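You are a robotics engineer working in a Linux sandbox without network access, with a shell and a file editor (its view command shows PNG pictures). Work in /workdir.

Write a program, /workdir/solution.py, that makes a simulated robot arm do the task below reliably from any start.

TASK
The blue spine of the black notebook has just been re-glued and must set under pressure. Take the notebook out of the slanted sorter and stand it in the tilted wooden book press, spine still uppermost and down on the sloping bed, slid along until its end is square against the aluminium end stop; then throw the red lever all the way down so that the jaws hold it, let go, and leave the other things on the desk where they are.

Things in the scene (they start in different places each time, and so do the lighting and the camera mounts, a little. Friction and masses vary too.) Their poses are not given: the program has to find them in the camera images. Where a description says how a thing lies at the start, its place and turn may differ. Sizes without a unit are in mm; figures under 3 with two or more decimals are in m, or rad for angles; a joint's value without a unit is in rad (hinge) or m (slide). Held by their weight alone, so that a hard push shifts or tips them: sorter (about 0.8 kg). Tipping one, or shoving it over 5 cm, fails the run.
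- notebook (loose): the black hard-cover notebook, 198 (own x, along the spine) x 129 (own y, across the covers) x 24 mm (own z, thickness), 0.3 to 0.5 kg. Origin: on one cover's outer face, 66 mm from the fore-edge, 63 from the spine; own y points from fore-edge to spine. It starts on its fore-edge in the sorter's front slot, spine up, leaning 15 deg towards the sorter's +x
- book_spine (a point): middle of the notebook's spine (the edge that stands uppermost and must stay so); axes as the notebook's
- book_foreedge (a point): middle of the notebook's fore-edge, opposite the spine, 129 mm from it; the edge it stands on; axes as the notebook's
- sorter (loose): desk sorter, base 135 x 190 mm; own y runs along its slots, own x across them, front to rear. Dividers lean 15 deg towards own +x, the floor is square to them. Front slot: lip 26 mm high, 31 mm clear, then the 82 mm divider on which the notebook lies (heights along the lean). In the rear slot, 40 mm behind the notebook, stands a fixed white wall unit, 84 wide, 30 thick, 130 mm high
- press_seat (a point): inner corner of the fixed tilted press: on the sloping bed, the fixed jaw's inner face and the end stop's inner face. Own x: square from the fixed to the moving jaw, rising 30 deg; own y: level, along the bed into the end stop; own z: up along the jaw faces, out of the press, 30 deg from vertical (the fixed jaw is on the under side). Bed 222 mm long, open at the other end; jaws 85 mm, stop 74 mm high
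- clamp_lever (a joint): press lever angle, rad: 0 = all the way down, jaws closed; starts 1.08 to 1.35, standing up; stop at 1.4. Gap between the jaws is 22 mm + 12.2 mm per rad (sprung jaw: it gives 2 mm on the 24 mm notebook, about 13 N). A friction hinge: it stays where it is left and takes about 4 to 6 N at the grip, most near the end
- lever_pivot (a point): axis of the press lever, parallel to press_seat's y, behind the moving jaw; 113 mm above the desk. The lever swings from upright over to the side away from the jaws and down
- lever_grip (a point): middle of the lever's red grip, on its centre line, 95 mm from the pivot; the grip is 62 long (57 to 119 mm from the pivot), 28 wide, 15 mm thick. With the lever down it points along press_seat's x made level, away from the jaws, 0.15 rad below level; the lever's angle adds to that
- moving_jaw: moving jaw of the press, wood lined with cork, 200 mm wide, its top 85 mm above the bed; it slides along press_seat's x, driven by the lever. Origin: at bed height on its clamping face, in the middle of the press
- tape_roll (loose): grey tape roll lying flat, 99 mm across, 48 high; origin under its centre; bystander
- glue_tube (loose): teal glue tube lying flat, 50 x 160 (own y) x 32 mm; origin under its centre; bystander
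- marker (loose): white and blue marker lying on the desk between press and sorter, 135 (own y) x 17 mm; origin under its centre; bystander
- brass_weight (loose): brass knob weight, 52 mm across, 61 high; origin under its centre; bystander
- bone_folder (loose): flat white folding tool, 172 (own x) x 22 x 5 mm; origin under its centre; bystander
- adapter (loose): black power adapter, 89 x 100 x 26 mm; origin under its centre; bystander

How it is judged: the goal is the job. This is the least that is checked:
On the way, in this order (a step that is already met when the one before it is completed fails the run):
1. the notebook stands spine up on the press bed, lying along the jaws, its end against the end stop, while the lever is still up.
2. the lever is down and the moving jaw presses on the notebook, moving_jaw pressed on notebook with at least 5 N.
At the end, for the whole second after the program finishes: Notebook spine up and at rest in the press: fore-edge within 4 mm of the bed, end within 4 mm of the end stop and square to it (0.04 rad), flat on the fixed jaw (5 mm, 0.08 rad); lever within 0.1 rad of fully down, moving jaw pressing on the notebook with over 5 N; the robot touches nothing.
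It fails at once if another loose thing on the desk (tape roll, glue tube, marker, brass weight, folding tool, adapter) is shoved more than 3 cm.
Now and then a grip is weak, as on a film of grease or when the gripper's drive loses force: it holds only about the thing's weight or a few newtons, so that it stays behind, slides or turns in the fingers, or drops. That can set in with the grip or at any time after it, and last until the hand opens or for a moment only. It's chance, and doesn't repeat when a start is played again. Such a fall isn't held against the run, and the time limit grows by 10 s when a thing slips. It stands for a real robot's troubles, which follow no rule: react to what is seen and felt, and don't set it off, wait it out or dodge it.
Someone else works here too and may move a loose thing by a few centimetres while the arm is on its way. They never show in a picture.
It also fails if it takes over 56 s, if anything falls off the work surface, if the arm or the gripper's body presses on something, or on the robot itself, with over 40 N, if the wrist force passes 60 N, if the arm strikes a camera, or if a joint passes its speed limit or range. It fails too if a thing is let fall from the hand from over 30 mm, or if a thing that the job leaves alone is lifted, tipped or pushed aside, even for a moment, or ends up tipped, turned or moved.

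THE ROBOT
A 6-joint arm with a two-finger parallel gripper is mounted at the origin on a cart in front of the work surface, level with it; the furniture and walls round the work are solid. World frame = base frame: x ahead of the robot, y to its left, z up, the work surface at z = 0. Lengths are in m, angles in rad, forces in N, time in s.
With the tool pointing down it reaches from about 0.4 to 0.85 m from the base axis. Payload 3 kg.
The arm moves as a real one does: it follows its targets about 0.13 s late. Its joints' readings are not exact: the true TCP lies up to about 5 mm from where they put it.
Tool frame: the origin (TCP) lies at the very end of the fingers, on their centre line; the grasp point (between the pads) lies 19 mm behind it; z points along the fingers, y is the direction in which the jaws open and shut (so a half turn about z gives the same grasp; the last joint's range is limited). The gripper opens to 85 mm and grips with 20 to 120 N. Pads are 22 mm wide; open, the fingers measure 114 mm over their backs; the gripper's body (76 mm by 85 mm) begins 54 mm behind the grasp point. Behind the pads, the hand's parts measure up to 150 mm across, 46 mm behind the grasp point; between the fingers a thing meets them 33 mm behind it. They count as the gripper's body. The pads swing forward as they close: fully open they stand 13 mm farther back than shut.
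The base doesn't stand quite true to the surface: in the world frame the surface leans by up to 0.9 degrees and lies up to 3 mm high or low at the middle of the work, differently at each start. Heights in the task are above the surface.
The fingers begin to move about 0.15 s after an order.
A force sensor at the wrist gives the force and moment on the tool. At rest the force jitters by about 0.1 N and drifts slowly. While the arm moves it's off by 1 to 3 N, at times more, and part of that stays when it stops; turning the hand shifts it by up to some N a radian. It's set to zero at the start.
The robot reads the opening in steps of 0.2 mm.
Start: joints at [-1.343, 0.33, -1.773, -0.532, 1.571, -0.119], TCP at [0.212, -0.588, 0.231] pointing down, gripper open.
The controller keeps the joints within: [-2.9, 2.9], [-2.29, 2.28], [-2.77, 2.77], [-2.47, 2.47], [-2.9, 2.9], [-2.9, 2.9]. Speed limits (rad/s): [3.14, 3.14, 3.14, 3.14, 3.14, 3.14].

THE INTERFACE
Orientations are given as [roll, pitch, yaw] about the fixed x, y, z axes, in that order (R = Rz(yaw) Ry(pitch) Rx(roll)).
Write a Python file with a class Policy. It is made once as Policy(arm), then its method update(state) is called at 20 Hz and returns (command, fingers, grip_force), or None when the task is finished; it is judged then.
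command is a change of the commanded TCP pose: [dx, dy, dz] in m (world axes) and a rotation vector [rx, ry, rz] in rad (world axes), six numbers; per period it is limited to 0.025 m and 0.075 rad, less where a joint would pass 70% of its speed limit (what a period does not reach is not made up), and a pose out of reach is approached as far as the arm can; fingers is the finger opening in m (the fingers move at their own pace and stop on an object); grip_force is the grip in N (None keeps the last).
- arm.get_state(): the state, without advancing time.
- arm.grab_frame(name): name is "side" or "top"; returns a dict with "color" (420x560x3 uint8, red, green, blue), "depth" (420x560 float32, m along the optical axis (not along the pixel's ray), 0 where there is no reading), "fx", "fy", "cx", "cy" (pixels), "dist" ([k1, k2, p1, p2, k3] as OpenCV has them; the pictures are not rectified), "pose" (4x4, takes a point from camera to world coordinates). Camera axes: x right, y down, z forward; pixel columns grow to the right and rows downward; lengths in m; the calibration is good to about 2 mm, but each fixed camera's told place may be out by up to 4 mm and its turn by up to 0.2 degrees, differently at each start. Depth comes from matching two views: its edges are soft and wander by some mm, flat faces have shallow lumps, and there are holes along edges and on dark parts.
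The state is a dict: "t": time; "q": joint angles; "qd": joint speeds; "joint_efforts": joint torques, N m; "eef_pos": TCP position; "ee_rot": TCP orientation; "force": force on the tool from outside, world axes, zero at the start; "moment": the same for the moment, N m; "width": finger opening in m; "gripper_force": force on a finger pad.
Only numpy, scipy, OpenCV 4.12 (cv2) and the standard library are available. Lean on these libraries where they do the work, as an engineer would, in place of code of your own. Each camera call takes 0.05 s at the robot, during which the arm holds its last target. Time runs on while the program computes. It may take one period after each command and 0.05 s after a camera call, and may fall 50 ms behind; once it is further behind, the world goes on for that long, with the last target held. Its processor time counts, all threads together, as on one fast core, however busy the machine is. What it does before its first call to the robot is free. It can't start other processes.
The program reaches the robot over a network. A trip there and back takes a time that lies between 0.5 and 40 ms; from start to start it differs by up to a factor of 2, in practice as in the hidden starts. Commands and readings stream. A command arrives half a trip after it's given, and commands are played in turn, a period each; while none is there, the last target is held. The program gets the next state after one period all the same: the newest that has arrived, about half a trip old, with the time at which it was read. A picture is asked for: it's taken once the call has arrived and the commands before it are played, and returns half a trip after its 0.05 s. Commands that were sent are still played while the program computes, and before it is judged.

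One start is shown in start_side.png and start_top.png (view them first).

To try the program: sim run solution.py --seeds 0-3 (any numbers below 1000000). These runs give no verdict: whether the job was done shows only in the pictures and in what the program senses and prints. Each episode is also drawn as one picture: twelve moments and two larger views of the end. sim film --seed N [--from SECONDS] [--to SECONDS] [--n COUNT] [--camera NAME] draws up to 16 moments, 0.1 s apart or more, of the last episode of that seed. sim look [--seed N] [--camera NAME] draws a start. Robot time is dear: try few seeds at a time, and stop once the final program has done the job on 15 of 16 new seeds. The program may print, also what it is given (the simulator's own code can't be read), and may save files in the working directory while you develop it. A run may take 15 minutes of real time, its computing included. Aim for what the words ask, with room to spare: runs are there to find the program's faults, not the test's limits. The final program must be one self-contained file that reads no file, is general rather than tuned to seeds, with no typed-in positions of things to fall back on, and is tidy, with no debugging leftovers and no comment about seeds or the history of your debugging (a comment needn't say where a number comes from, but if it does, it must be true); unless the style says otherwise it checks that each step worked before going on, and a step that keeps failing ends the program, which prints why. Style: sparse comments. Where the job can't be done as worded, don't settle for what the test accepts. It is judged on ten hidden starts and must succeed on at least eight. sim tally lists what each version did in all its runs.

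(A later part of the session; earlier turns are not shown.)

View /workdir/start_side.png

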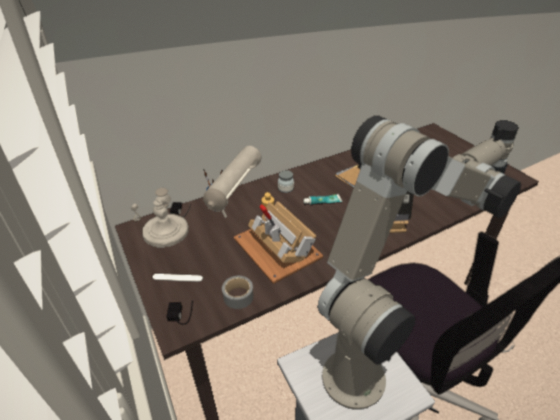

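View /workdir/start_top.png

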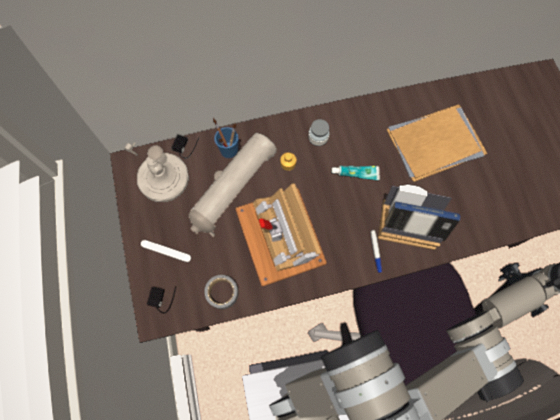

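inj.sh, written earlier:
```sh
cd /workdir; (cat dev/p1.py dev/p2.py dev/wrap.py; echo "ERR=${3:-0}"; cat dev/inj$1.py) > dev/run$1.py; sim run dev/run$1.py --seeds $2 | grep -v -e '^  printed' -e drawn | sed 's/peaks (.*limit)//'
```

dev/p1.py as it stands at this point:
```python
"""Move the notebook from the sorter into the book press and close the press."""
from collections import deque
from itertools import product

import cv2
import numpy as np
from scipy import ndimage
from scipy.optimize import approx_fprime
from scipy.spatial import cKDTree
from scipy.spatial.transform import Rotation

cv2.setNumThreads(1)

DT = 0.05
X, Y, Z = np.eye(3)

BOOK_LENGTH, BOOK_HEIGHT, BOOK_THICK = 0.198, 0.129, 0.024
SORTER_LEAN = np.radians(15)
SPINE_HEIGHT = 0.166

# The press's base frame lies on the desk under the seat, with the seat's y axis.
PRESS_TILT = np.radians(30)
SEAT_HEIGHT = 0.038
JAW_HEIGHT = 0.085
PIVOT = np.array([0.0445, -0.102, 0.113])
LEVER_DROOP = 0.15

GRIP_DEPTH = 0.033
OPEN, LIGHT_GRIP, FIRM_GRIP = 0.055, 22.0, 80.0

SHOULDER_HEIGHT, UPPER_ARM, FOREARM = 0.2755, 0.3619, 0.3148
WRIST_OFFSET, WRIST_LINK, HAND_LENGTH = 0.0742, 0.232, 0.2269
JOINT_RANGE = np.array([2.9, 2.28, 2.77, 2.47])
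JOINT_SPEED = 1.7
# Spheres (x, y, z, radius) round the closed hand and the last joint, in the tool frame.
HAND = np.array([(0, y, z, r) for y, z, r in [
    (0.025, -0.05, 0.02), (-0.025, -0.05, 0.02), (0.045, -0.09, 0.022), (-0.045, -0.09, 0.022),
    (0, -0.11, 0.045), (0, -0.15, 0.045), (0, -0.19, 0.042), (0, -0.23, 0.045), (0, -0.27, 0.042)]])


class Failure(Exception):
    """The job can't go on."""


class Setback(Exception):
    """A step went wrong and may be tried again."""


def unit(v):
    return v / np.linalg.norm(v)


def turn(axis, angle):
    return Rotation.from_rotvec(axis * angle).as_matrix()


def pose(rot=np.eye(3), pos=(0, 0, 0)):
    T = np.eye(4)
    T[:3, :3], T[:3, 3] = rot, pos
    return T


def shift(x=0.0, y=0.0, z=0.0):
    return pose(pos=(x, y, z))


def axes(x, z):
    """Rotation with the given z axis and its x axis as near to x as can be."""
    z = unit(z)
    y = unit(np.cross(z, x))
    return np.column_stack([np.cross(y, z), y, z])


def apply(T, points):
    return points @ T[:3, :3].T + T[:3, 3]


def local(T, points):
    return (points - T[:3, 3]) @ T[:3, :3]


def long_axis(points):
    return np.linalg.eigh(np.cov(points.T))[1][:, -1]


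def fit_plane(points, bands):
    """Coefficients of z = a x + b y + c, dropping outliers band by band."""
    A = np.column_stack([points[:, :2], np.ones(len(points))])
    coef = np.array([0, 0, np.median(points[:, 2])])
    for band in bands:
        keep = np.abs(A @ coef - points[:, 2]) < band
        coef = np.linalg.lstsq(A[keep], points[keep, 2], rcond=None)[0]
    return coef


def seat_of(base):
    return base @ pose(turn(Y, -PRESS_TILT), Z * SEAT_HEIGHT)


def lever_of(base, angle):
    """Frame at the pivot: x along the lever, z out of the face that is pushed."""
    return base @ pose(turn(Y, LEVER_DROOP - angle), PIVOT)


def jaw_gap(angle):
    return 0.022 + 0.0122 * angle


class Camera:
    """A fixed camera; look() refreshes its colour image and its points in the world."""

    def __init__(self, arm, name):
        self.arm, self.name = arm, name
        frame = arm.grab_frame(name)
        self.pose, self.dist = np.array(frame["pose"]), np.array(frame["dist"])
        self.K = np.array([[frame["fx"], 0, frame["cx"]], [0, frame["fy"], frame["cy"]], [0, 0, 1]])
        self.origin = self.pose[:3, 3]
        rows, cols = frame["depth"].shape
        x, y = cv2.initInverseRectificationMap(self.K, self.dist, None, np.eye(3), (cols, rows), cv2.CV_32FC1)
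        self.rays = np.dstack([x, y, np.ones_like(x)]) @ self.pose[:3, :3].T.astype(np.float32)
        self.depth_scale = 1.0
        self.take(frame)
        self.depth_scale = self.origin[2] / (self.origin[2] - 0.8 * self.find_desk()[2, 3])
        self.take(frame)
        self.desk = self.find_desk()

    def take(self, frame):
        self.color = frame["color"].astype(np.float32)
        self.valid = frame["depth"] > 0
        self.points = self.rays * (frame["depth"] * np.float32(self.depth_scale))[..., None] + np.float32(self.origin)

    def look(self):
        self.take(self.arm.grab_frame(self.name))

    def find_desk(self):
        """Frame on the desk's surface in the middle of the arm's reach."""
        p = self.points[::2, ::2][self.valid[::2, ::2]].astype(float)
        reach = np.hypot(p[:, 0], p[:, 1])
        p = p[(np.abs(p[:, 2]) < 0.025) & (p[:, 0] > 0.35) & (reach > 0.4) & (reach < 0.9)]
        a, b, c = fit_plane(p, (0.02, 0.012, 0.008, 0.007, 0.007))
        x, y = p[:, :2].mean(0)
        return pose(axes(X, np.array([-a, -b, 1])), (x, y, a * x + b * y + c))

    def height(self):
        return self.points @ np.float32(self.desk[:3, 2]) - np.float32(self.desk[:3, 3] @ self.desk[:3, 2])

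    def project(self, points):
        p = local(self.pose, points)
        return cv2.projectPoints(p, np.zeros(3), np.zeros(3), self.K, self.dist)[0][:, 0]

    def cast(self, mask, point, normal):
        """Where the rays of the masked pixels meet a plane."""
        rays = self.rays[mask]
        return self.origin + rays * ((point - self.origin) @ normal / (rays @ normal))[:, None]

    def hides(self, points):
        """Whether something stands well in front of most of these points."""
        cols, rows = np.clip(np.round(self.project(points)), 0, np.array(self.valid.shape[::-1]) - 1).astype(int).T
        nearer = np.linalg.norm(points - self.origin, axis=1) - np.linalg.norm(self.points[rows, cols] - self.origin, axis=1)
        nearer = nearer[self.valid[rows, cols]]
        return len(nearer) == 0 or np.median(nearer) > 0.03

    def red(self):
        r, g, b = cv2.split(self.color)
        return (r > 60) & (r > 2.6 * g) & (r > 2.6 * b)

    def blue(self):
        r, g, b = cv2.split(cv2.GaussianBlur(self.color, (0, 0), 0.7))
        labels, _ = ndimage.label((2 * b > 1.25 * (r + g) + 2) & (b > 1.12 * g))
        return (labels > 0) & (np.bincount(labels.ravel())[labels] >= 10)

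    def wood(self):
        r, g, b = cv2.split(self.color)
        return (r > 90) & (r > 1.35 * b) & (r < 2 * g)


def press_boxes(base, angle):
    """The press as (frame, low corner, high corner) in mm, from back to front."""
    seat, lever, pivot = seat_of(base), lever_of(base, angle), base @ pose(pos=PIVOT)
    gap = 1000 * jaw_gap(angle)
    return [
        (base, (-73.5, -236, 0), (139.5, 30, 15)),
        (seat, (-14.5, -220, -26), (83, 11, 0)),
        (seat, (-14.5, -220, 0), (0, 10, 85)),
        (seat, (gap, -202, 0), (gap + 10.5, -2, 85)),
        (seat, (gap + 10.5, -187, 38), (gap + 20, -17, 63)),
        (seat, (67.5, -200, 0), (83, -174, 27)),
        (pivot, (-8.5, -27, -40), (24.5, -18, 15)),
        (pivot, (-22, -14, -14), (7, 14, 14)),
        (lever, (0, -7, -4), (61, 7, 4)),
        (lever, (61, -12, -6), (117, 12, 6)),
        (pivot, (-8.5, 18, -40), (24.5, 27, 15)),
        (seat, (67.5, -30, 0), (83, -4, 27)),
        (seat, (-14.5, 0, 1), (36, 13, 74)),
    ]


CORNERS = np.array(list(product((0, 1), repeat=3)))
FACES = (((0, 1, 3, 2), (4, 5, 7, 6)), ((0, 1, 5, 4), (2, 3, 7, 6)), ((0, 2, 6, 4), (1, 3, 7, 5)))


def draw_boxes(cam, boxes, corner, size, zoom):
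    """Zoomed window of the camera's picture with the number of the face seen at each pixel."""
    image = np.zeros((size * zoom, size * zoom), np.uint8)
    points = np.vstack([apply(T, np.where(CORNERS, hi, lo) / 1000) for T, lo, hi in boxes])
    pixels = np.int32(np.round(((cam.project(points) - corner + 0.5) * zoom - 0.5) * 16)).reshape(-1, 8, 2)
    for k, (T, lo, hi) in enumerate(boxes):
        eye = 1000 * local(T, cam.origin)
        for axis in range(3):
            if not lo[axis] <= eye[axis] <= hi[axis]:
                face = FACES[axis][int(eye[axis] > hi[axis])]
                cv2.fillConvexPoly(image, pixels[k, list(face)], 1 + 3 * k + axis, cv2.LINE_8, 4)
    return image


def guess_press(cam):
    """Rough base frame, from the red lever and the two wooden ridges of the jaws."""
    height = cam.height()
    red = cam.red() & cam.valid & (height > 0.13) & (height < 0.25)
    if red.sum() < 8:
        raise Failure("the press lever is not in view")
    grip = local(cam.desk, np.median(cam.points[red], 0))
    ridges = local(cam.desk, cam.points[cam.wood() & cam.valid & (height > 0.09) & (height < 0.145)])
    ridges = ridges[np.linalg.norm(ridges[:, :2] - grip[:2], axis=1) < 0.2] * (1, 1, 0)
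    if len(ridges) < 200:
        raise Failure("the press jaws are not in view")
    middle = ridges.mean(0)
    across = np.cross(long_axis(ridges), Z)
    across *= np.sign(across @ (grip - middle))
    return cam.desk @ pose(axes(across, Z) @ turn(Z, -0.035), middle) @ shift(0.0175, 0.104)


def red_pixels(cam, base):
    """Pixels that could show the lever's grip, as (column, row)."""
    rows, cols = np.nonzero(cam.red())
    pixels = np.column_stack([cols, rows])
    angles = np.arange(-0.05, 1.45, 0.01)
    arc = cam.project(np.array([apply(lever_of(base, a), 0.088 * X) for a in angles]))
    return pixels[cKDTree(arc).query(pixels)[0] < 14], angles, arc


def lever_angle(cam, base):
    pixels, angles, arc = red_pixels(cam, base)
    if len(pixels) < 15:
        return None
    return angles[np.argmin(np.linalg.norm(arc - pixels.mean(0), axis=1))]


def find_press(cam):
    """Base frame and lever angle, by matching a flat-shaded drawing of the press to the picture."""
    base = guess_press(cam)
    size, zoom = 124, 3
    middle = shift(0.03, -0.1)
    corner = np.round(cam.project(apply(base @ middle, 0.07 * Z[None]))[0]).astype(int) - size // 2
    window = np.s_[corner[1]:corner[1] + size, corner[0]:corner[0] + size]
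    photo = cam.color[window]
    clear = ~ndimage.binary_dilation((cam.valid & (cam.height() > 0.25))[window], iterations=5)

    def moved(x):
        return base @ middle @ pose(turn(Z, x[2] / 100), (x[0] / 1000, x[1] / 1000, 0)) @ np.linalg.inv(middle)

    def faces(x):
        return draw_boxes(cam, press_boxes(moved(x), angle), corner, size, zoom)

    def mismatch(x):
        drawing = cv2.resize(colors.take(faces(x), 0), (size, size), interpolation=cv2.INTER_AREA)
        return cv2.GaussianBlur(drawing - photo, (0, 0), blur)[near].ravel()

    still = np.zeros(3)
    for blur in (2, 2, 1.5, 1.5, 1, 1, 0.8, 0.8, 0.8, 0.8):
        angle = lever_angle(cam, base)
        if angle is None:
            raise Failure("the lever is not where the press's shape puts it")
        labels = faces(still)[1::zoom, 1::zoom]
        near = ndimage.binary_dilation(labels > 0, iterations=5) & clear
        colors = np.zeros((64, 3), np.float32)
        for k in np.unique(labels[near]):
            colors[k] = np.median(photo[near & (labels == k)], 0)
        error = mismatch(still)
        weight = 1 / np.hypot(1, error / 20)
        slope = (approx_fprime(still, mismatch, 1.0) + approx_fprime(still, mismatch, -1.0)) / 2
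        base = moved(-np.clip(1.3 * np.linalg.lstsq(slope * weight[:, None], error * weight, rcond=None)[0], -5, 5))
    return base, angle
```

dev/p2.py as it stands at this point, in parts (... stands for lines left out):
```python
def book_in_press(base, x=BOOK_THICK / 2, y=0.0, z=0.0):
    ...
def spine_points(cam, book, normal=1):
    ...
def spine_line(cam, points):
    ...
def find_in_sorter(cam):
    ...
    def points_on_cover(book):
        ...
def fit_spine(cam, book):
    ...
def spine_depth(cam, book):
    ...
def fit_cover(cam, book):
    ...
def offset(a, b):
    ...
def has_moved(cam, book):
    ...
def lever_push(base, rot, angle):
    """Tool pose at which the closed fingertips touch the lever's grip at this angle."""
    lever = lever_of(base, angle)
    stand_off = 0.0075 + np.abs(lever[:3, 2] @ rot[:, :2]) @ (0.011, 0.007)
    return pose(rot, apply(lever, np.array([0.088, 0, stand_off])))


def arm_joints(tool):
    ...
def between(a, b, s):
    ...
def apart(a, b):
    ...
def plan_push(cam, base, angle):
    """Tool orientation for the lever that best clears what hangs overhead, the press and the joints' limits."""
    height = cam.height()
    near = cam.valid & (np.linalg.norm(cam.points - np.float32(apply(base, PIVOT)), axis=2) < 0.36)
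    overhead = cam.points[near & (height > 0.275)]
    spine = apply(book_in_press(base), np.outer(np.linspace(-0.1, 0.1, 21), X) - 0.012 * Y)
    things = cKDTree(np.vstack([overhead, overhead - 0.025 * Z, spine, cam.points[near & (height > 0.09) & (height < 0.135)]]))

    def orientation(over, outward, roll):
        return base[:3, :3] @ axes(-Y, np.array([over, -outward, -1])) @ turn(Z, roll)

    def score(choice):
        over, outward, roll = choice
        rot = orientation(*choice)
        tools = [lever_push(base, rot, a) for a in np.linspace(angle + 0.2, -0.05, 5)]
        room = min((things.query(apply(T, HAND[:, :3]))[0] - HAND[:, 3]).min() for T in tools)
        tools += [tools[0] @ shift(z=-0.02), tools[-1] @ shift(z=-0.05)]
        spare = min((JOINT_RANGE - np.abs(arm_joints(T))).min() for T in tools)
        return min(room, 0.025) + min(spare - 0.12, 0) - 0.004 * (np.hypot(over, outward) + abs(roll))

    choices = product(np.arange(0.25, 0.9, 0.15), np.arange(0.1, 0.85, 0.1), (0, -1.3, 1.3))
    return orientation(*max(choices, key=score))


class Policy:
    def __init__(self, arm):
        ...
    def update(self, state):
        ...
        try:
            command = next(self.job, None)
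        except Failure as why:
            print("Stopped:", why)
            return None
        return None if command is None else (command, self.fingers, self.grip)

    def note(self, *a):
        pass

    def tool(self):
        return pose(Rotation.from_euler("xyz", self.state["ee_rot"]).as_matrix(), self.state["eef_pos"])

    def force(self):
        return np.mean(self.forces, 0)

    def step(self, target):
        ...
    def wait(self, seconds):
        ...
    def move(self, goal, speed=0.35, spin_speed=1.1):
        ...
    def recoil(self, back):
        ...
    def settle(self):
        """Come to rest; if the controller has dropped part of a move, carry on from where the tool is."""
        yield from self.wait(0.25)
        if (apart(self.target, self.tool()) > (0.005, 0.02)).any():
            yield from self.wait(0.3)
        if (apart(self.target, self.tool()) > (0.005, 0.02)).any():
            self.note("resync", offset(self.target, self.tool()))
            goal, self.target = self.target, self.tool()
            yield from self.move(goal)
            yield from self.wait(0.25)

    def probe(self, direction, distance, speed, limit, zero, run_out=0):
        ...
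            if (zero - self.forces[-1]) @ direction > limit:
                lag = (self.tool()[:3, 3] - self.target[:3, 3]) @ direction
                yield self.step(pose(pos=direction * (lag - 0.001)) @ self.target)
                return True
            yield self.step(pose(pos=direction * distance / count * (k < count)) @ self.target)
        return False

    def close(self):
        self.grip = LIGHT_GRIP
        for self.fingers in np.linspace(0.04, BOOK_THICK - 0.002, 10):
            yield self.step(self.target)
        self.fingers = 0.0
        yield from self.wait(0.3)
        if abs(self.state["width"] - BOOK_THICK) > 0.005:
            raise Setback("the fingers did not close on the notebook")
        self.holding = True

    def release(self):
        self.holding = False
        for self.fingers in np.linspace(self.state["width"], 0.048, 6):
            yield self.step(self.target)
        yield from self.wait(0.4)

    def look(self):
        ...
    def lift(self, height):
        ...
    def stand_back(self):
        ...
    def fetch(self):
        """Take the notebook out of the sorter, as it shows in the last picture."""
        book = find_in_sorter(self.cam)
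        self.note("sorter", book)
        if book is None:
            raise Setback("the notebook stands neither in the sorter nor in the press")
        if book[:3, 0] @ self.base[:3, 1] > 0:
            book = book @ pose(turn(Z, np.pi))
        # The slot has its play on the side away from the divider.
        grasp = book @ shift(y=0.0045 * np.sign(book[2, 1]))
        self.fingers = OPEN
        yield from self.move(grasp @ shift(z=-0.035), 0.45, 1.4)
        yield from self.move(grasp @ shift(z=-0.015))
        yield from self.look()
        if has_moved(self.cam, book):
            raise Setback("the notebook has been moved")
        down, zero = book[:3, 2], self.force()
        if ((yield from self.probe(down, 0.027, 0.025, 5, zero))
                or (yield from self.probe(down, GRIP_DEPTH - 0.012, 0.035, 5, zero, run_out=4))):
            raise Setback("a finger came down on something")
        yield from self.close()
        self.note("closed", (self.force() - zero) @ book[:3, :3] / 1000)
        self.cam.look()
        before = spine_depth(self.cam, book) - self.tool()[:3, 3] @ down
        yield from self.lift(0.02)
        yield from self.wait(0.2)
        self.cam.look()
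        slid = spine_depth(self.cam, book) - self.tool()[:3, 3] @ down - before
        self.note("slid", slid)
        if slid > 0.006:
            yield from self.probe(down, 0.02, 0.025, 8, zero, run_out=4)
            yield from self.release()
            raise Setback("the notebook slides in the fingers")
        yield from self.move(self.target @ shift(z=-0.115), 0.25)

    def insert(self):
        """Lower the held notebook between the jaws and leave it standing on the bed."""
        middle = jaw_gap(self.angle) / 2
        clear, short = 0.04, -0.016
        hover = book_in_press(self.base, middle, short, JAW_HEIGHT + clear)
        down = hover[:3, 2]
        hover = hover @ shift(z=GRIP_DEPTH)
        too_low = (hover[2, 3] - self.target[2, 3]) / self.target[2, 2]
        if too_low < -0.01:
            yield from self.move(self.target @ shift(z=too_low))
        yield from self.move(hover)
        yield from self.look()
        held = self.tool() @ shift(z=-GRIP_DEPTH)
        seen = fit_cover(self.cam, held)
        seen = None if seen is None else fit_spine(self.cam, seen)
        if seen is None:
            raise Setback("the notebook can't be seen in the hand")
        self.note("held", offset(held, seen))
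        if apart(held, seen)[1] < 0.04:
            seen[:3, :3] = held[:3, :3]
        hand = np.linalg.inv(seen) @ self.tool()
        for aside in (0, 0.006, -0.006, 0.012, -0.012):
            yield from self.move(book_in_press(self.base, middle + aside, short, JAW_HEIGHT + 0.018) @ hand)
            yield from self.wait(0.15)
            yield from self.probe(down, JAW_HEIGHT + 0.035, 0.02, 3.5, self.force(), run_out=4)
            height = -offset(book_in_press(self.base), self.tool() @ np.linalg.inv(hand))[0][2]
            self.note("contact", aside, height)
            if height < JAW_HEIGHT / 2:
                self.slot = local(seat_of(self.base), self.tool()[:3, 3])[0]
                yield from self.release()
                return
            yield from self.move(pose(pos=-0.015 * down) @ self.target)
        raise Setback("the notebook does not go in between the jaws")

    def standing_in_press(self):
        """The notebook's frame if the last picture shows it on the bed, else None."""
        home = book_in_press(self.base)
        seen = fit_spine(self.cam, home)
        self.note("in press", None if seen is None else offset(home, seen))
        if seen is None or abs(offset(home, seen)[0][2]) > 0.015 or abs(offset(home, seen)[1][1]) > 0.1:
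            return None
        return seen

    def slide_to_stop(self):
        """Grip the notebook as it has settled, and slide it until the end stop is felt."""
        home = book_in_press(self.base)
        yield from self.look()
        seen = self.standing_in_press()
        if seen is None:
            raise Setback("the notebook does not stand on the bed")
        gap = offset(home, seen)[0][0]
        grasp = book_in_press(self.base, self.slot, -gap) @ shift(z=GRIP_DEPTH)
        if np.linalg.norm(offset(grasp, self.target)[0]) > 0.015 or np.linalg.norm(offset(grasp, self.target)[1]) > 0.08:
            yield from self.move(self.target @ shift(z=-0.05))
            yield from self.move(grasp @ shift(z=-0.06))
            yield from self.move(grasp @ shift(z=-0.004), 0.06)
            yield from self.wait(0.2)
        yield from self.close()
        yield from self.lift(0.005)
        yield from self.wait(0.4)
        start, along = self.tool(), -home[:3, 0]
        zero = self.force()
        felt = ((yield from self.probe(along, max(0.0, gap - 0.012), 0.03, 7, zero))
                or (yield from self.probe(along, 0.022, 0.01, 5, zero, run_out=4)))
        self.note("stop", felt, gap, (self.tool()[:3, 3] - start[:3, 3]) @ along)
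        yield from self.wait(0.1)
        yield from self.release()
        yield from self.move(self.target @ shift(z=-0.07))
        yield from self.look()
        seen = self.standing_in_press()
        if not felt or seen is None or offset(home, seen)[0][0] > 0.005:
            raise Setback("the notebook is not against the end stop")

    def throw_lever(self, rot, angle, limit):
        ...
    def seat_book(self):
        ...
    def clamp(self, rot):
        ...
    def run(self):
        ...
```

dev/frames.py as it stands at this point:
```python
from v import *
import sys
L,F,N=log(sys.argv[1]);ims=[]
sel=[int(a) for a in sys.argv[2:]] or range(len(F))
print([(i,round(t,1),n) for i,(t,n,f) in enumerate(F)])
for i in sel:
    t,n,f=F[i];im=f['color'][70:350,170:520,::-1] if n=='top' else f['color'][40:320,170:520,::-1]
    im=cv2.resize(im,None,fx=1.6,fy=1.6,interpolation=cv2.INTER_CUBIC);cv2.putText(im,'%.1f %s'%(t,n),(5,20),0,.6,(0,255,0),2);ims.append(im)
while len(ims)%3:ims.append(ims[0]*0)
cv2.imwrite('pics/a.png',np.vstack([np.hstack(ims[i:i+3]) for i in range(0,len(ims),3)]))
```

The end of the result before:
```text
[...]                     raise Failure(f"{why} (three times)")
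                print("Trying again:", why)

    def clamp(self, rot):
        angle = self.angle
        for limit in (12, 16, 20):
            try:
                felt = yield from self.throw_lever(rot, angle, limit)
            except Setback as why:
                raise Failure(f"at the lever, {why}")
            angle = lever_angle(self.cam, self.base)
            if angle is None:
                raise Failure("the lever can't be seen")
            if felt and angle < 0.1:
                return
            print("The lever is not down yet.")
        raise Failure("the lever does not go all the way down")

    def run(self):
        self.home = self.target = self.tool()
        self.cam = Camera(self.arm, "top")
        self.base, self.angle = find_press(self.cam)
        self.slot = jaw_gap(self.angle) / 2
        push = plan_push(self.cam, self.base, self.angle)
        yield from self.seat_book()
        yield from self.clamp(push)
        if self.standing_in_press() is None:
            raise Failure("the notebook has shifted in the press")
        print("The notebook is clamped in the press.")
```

```bash
cd /workdir; python3 - <<'E'
s=open('dev/p1.py').read()
a=s.index("def red_pixels");b=s.index("def find_press")
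s=s[:a]+'''def lever_angle(cam, base):
    """Angle at which the grip's middle falls on the red pixels near its arc, or None."""
    pixels = np.argwhere(cam.red())[:, ::-1]
    angles = np.arange(-0.05, 1.45, 0.01)
    arc = cam.project(np.array([apply(lever_of(base, a), GRIP_RADIUS * X) for a in angles]))
    pixels = pixels[cKDTree(arc).query(pixels)[0] < 14]
    if len(pixels) < 15:
        return None
    return angles[np.argmin(np.linalg.norm(arc - pixels.mean(0), axis=1))]


'''+s[b:]
s=s.replace("LEVER_DROOP = 0.15\n","LEVER_DROOP = 0.15\nGRIP_RADIUS = 0.088\n").replace("GRIP_RADIUS","LEVER_RADIUS")
s=s.replace("        self.depth_scale = self.origin[2] /","        # The desk is known to lie near z = 0, more surely than the depth tells.\n        self.depth_scale = self.origin[2] /")
s=s.replace('''        nearer = np.linalg.norm(points - self.origin, axis=1) - np.linalg.norm(self.points[rows, cols] - self.origin, axis=1)
        nearer = nearer[self.valid[rows, cols]]
        return len(nearer) == 0 or np.median(nearer) > 0.03
''','''        above = (self.points[rows, cols, 2] - points[:, 2])[self.valid[rows, cols]]
        return len(above) == 0 or np.median(above) > 0.03
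''').replace("stands well in front of most of these points","higher up covers most of these points")
open('dev/p1.py','w').write(s)
s=open('dev/p2.py').read()
s=s.replace("np.array([0.088, 0, stand_off])","np.array([LEVER_RADIUS, 0, stand_off])")
s=s.replace('''            if height < JAW_HEIGHT / 2:
''','''            if height > 0.012:
                self.cam.look()
            if height <= 0.012 or self.standing_in_press() is not None:
''').replace('''            yield from self.move(pose(pos=-0.015 * down) @ self.target)
''','''            yield from self.move(pose(pos=-0.015 * down) @ self.target)
            if height < JAW_HEIGHT - 0.025:
                raise Setback("the notebook sticks between the jaws")
''')
s=s.replace('''        for self.fingers in np.linspace(0.04, BOOK_THICK - 0.002, 10):
            yield self.step(self.target)
''','''        yield from self.ease_fingers(0.04, BOOK_THICK - 0.002, 10)
''').replace('''        for self.fingers in np.linspace(self.state["width"], 0.048, 6):
            yield self.step(self.target)
''','''        yield from self.ease_fingers(self.state["width"], 0.048, 6)
''').replace('''    def close(self):''','''    def ease_fingers(self, start, end, periods):
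        for width in np.linspace(start, end, periods):
            self.fingers = width
            yield self.step(self.target)

    def close(self):''')
s=s.replace('''        start, along = self.tool(), -home[:3, 0]
        zero = self.force()
''','''        along, zero = -home[:3, 0], self.force()
''').replace('felt, gap, (self.tool()[:3, 3] - start[:3, 3]) @ along)','felt, gap)')
s=s.replace("if np.linalg.norm(offset(grasp, self.target)[0]) > 0.015 or np.linalg.norm(offset(grasp, self.target)[1]) > 0.08:","if (apart(grasp, self.target) > (0.015, 0.08)).any():")
s=s.replace('''    things = cKDTree(np.vstack([overhead, overhead - 0.025 * Z, spine, cam.points[near & (height > 0.09) & (height < 0.135)]]))
''','''    press = cam.points[near & (height > 0.09) & (height < 0.135)]
    things = cKDTree(np.vstack([overhead, overhead - 0.025 * Z, spine, press]))
''')
open('dev/p2.py','w').write(s)
E
cat > dev/injD.py <<'E'

_Q = Policy
_fs = fit_spine
class Policy(_Q):
    def insert(s):
        global fit_spine
        def once(c, b):
            global fit_spine
            fit_spine = _fs
            return _fs(c, b) @ shift(z=-0.019)
        fit_spine = once
        yield from super().insert()
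E
cat > dev/mk.sh <<'E'
cd /workdir; python3 - <<'P'
s=open('dev/p1.py').read()+open('dev/p2.py').read()
s=s.replace("    def note(self, *a):\n        pass\n\n","")
open('solution.py','w').write('\n'.join(l for l in s.split('\n') if 'self.note(' not in l))
P
E
bash dev/inj.sh D 23; bash dev/mk.sh; awk 'length>125' solution.py; wc -l solution.py
```

```text
seed 23: ran (32.31 s, 0.32 s of it while the program computed)
  : {'wrist_N': 19.09, 'joint_speed': 0.36}
    0.00 press T[[486.1 -72.4   0.8] [-0.6  0.3 78.8]] 1.1100 [  250.5  -300.5 -1001.8] [ 916.7 -256.8  306.2]
    0.00 in press None
    0.00 sorter T[[ 514.  -363.   169.3] [-165.7   -0.2   36.5]]
    log 169776
    5.92 closed [-0.  -2.  -5.3]
    6.65 slid -0.0003
    8.98 held [ 12.5   3.9 -21.7] [-0.  -8.7 -0. ]
    14.37 contact 0 0.0147
    14.37 in press [21.4 -0.  12.7] [-0.   4.3  0. ]
    15.39 in press [14.5  0.  -1.3] [ 0.  10.8 -0. ]
    18.52 stop True 0.0145
    20.18 in press [-0.  -0.  -0.6] [-0.   3.9 -0. ]
    27.46 lever True -0.0595
    30.91 lever seen 0.0300
    30.91 in press [ 0.4 -0.  -0.9] [ 0.   0.2 -0. ]
    The notebook is clamped in the press.
1 run
718 solution.py
```

```bash
cd /workdir; python3 - <<'E'
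s=open('dev/p2.py').read()
s=s.replace('''        if seen is None or abs(offset(home, seen)[0][2]) > 0.015 or abs(offset(home, seen)[1][1]) > 0.1:
            return None
        return seen
''','''        if seen is None:
            return None
        (_, _, deeper), (_, pitch, _) = offset(home, seen)
        return seen if -0.012 < deeper < 0.022 and abs(pitch) < 0.1 else None
''')
open('dev/p2.py','w').write(s)
E
bash dev/mk.sh; sim run solution.py --seeds 100-107 | sed 's/peaks (.*limit)//' | grep -v printed:
```

```text
seed 100: ran (33.32 s, 0.3 s of it while the program computed)
  : {'wrist_N': 20.82, 'joint_speed': 0.45}
    The notebook is clamped in the press.
seed 101: ran (33.75 s, 0.33 s of it while the program computed)
  : {'wrist_N': 14.55, 'joint_speed': 0.51}
    The notebook is clamped in the press.
seed 102: ran (33.32 s, 0.3 s of it while the program computed)
  : {'wrist_N': 24.84, 'joint_speed': 0.5}
    The notebook is clamped in the press.
seed 103: ran (40.61 s, 0.33 s of it while the program computed)
  : {'wrist_N': 18.58, 'joint_speed': 0.48}
    Trying again: the notebook slipped out of the fingers
    The notebook is clamped in the press.
seed 104: ran (34.24 s, 0.31 s of it while the program computed)
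  : {'wrist_N': 23.02, 'joint_speed': 0.44}
    The notebook is clamped in the press.
seed 105: ran (33.35 s, 0.3 s of it while the program computed)
  : {'wrist_N': 15.22, 'joint_speed': 0.47}
    The notebook is clamped in the press.
seed 106: ran (32.99 s, 0.38 s of it while the program computed)
  : {'wrist_N': 15.19, 'joint_speed': 0.46}
    The notebook is clamped in the press.
seed 107: ran (33.57 s, 0.33 s of it while the program computed)
  : {'wrist_N': 18.39, 'joint_speed': 0.45}
    The notebook is clamped in the press.
seed 100 drawn, picture: /workdir/pics/film_53_100.png
seed 101 drawn, picture: /workdir/pics/film_53_101.png
seed 102 drawn, picture: /workdir/pics/film_53_102.png
seed 103 drawn, picture: /workdir/pics/film_53_103.png
seed 104 drawn, picture: /workdir/pics/film_53_104.png
seed 105 drawn, picture: /workdir/pics/film_53_105.png
seed 106 drawn, picture: /workdir/pics/film_53_106.png
seed 107 drawn, picture: /workdir/pics/film_53_107.png
8 run
```

```bash
cd /workdir; sim film --seed 103 --from 5 --to 20 --n 16 --camera top; sim run solution.py --seeds 108-115 | sed 's/peaks (.*limit)//' | grep -v -e printed: 
```

View /workdir/pics/film_53_103.png

```text
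picture: /workdir/pics/part_2_103.png
seed 108: ran (34.03 s, 0.35 s of it while the program computed)
  : {'wrist_N': 14.36, 'joint_speed': 0.52}
    The notebook is clamped in the press.
seed 109: ran (41.89 s, 0.35 s of it while the program computed)
  : {'wrist_N': 16.12, 'joint_speed': 0.52}
    Trying again: the notebook slides in the fingers
    The notebook is clamped in the press.
seed 110: ran (33.62 s, 0.35 s of it while the program computed)
  : {'wrist_N': 13.83, 'joint_speed': 0.52}
    The notebook is clamped in the press.
seed 111: ran (33.05 s, 0.35 s of it while the program computed)
  : {'wrist_N': 22.68, 'joint_speed': 0.38}
    The notebook is clamped in the press.
seed 112: ran (32.34 s, 0.34 s of it while the program computed)
  : {'wrist_N': 16.6, 'joint_speed': 0.47}
    The notebook is clamped in the press.
seed 113: ran (32.78 s, 0.34 s of it while the program computed)
  : {'wrist_N': 18.6, 'joint_speed': 0.3}
    The notebook is clamped in the press.
seed 114: ran (33.47 s, 0.34 s of it while the program computed)
  : {'wrist_N': 20.32, 'joint_speed': 0.43}
    The notebook is clamped in the press.
seed 115: ran (33.7 s, 0.34 s of it while the program computed)
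  : {'wrist_N': 16.84, 'joint_speed': 0.49}
    The notebook is clamped in the press.
seed 108 drawn, picture: /workdir/pics/film_61_108.png
seed 109 drawn, picture: /workdir/pics/film_61_109.png
seed 110 drawn, picture: /workdir/pics/film_61_110.png
seed 111 drawn, picture: /workdir/pics/film_61_111.png
seed 112 drawn, picture: /workdir/pics/film_61_112.png
seed 113 drawn, picture: /workdir/pics/film_61_113.png
seed 114 drawn, picture: /workdir/pics/film_61_114.png
seed 115 drawn, picture: /workdir/pics/film_61_115.png
8 run
```

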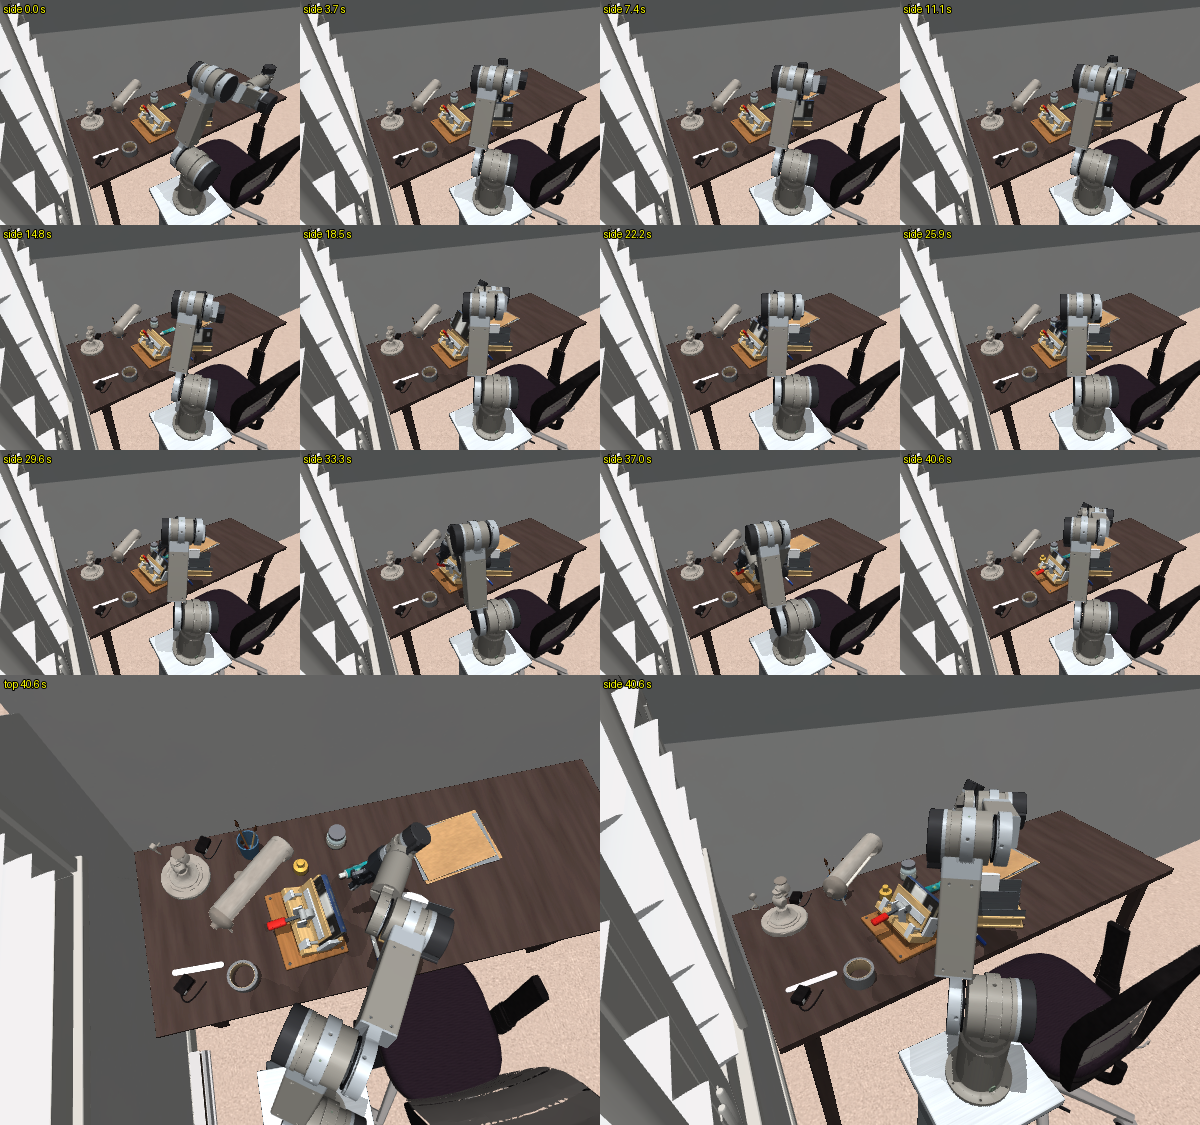

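```bash
cd /workdir; python3 - <<'E'
import cv2,glob,numpy as np
ims=[]
for s in range(100,116):
    im=cv2.imread(glob.glob('pics/film_*_%d.png'%s)[0])[675+160:675+330,215:415]
    im=cv2.resize(im,None,fx=2,fy=2,interpolation=cv2.INTER_CUBIC);cv2.putText(im,str(s),(5,20),0,.6,(0,255,0),2);ims.append(im)
cv2.imwrite('pics/a.png',np.vstack([np.hstack(ims[i:i+4]) for i in range(0,16,4)]))
E
sim tally | tail -30; grep -n -e note\( -e seed -e print solution.py
```

View /workdir/pics/a.png

View /workdir/pics/part_2_103.png

```text
versions 1-5: 27 runs
version 6, dev/runA.py: 1 runs, on seeds 18; peak wrist force 0 N, highest fall 0 mm, largest shift of a thing to be left alone 0 mm
version 7, dev/runB.py: 1 runs, on seeds 19; peak wrist force 60 N, highest fall 0 mm, largest shift of a thing to be left alone 0 mm
version 8, dev/runB.py: 1 runs, on seeds 20; peak wrist force 17 N, highest fall 0 mm, largest shift of a thing to be left alone 0 mm
version 9, dev/runC.py: 1 runs, on seeds 21; peak wrist force 0 N, highest fall 0 mm, largest shift of a thing to be left alone 0 mm
version 10, dev/runA.py: 1 runs, on seeds 18; peak wrist force 29 N, highest fall 0 mm, largest shift of a thing to be left alone 0 mm
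version 11, dev/runB.py: 1 runs, on seeds 19; peak wrist force 30 N, highest fall 0 mm, largest shift of a thing to be left alone 0 mm
version 12, dev/runC.py: 1 runs, on seeds 21; peak wrist force 61 N, highest fall 9 mm, largest shift of a thing to be left alone 1 mm
version 13, dev/runC.py: 1 runs, on seeds 21; peak wrist force 20 N, highest fall 22 mm, largest shift of a thing to be left alone 1 mm
version 14, dev/run.py: 6 runs, on seeds 22-27; peak wrist force 23 N, highest fall 0 mm, largest shift of a thing to be left alone 2 mm
version 15, dev/run.py: 3 runs, on seeds 7,12,15; peak wrist force 29 N, highest fall 1 mm, largest shift of a thing to be left alone 0 mm
version 16, dev/runD.py: 1 runs, on seeds 23; peak wrist force 19 N, highest fall 0 mm, largest shift of a thing to be left alone 2 mm
version 17, solution.py as it stands: 16 runs, on seeds 100-115; peak wrist force 25 N, highest fall 27 mm, largest shift of a thing to be left alone 5 mm
444:            print("Stopped:", why)
692:                print("Trying again:", why)
706:            print("The lever is not down yet.")
719:        print("The notebook is clamped in the press.")
```

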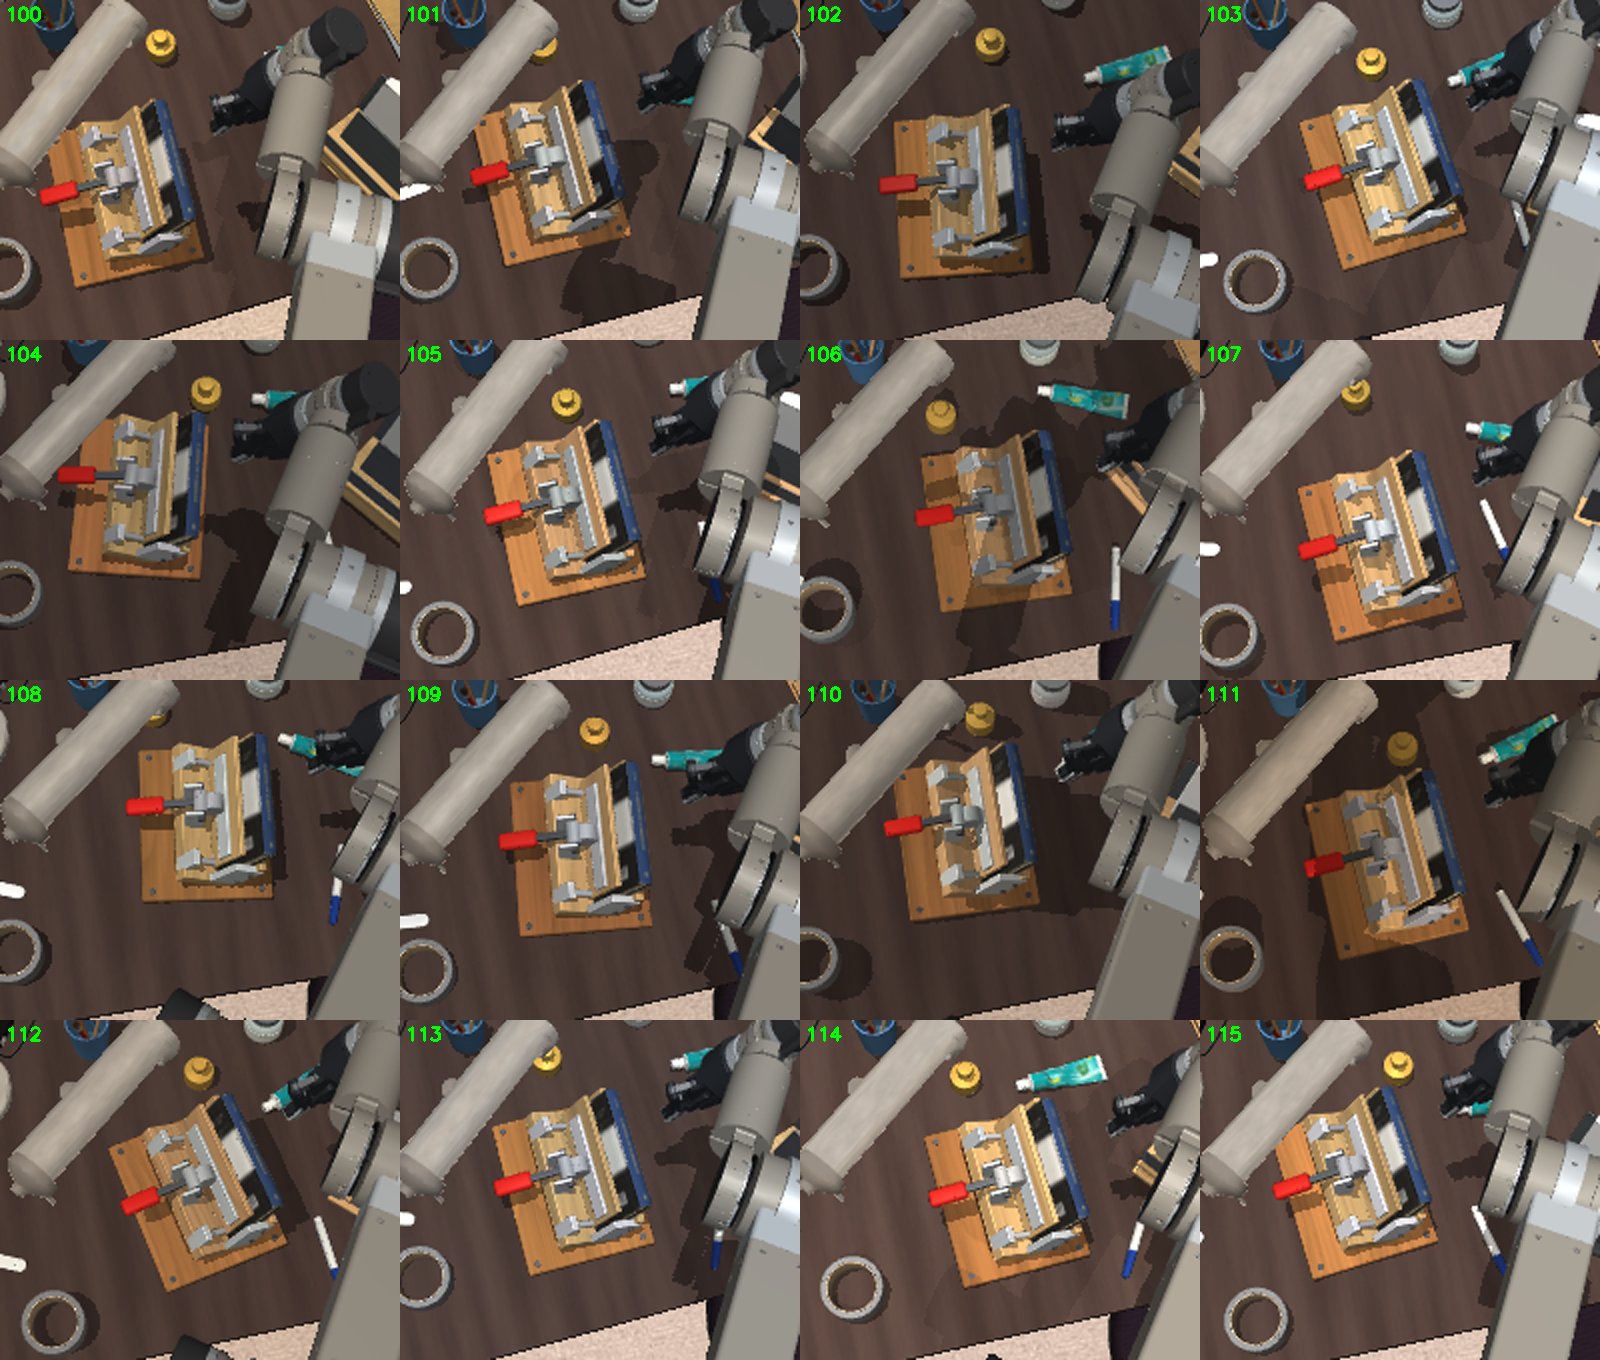

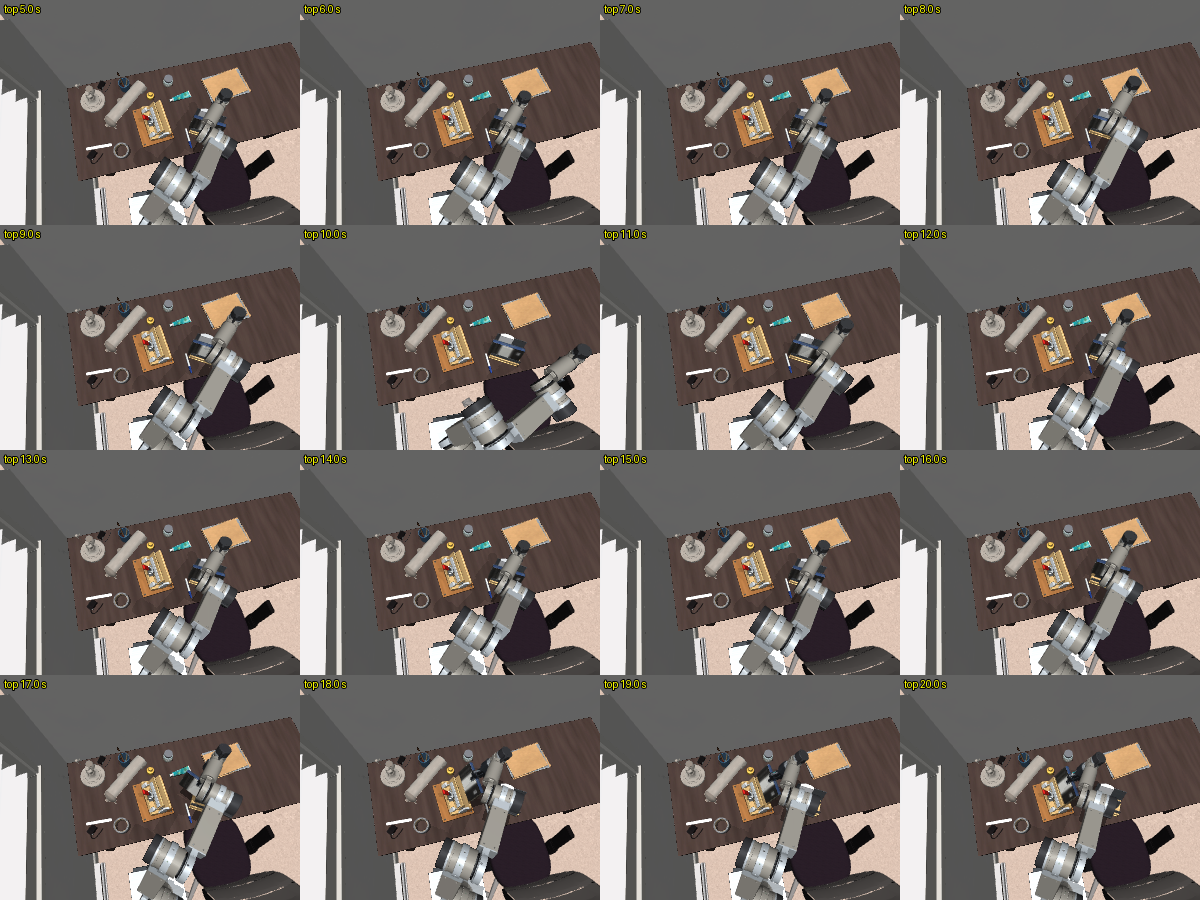

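```bash
cd /workdir; sim tally solution.py; rm -rf data logs
```

```text
versions 1-5: 27 runs
version 6, dev/runA.py: 1 runs, on seeds 18; peak wrist force 0 N, highest fall 0 mm, largest shift of a thing to be left alone 0 mm
version 7, dev/runB.py: 1 runs, on seeds 19; peak wrist force 60 N, highest fall 0 mm, largest shift of a thing to be left alone 0 mm
version 8, dev/runB.py: 1 runs, on seeds 20; peak wrist force 17 N, highest fall 0 mm, largest shift of a thing to be left alone 0 mm
version 9, dev/runC.py: 1 runs, on seeds 21; peak wrist force 0 N, highest fall 0 mm, largest shift of a thing to be left alone 0 mm
version 10, dev/runA.py: 1 runs, on seeds 18; peak wrist force 29 N, highest fall 0 mm, largest shift of a thing to be left alone 0 mm
version 11, dev/runB.py: 1 runs, on seeds 19; peak wrist force 30 N, highest fall 0 mm, largest shift of a thing to be left alone 0 mm
version 12, dev/runC.py: 1 runs, on seeds 21; peak wrist force 61 N, highest fall 9 mm, largest shift of a thing to be left alone 1 mm
version 13, dev/runC.py: 1 runs, on seeds 21; peak wrist force 20 N, highest fall 22 mm, largest shift of a thing to be left alone 1 mm
version 14, dev/run.py: 6 runs, on seeds 22-27; peak wrist force 23 N, highest fall 0 mm, largest shift of a thing to be left alone 2 mm
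version 15, dev/run.py: 3 runs, on seeds 7,12,15; peak wrist force 29 N, highest fall 1 mm, largest shift of a thing to be left alone 0 mm
version 16, dev/runD.py: 1 runs, on seeds 23; peak wrist force 19 N, highest fall 0 mm, largest shift of a thing to be left alone 2 mm
version 17, solution.py as it stands: 16 runs, on seeds 100-115; peak wrist force 25 N, highest fall 27 mm, largest shift of a thing to be left alone 5 mm
```

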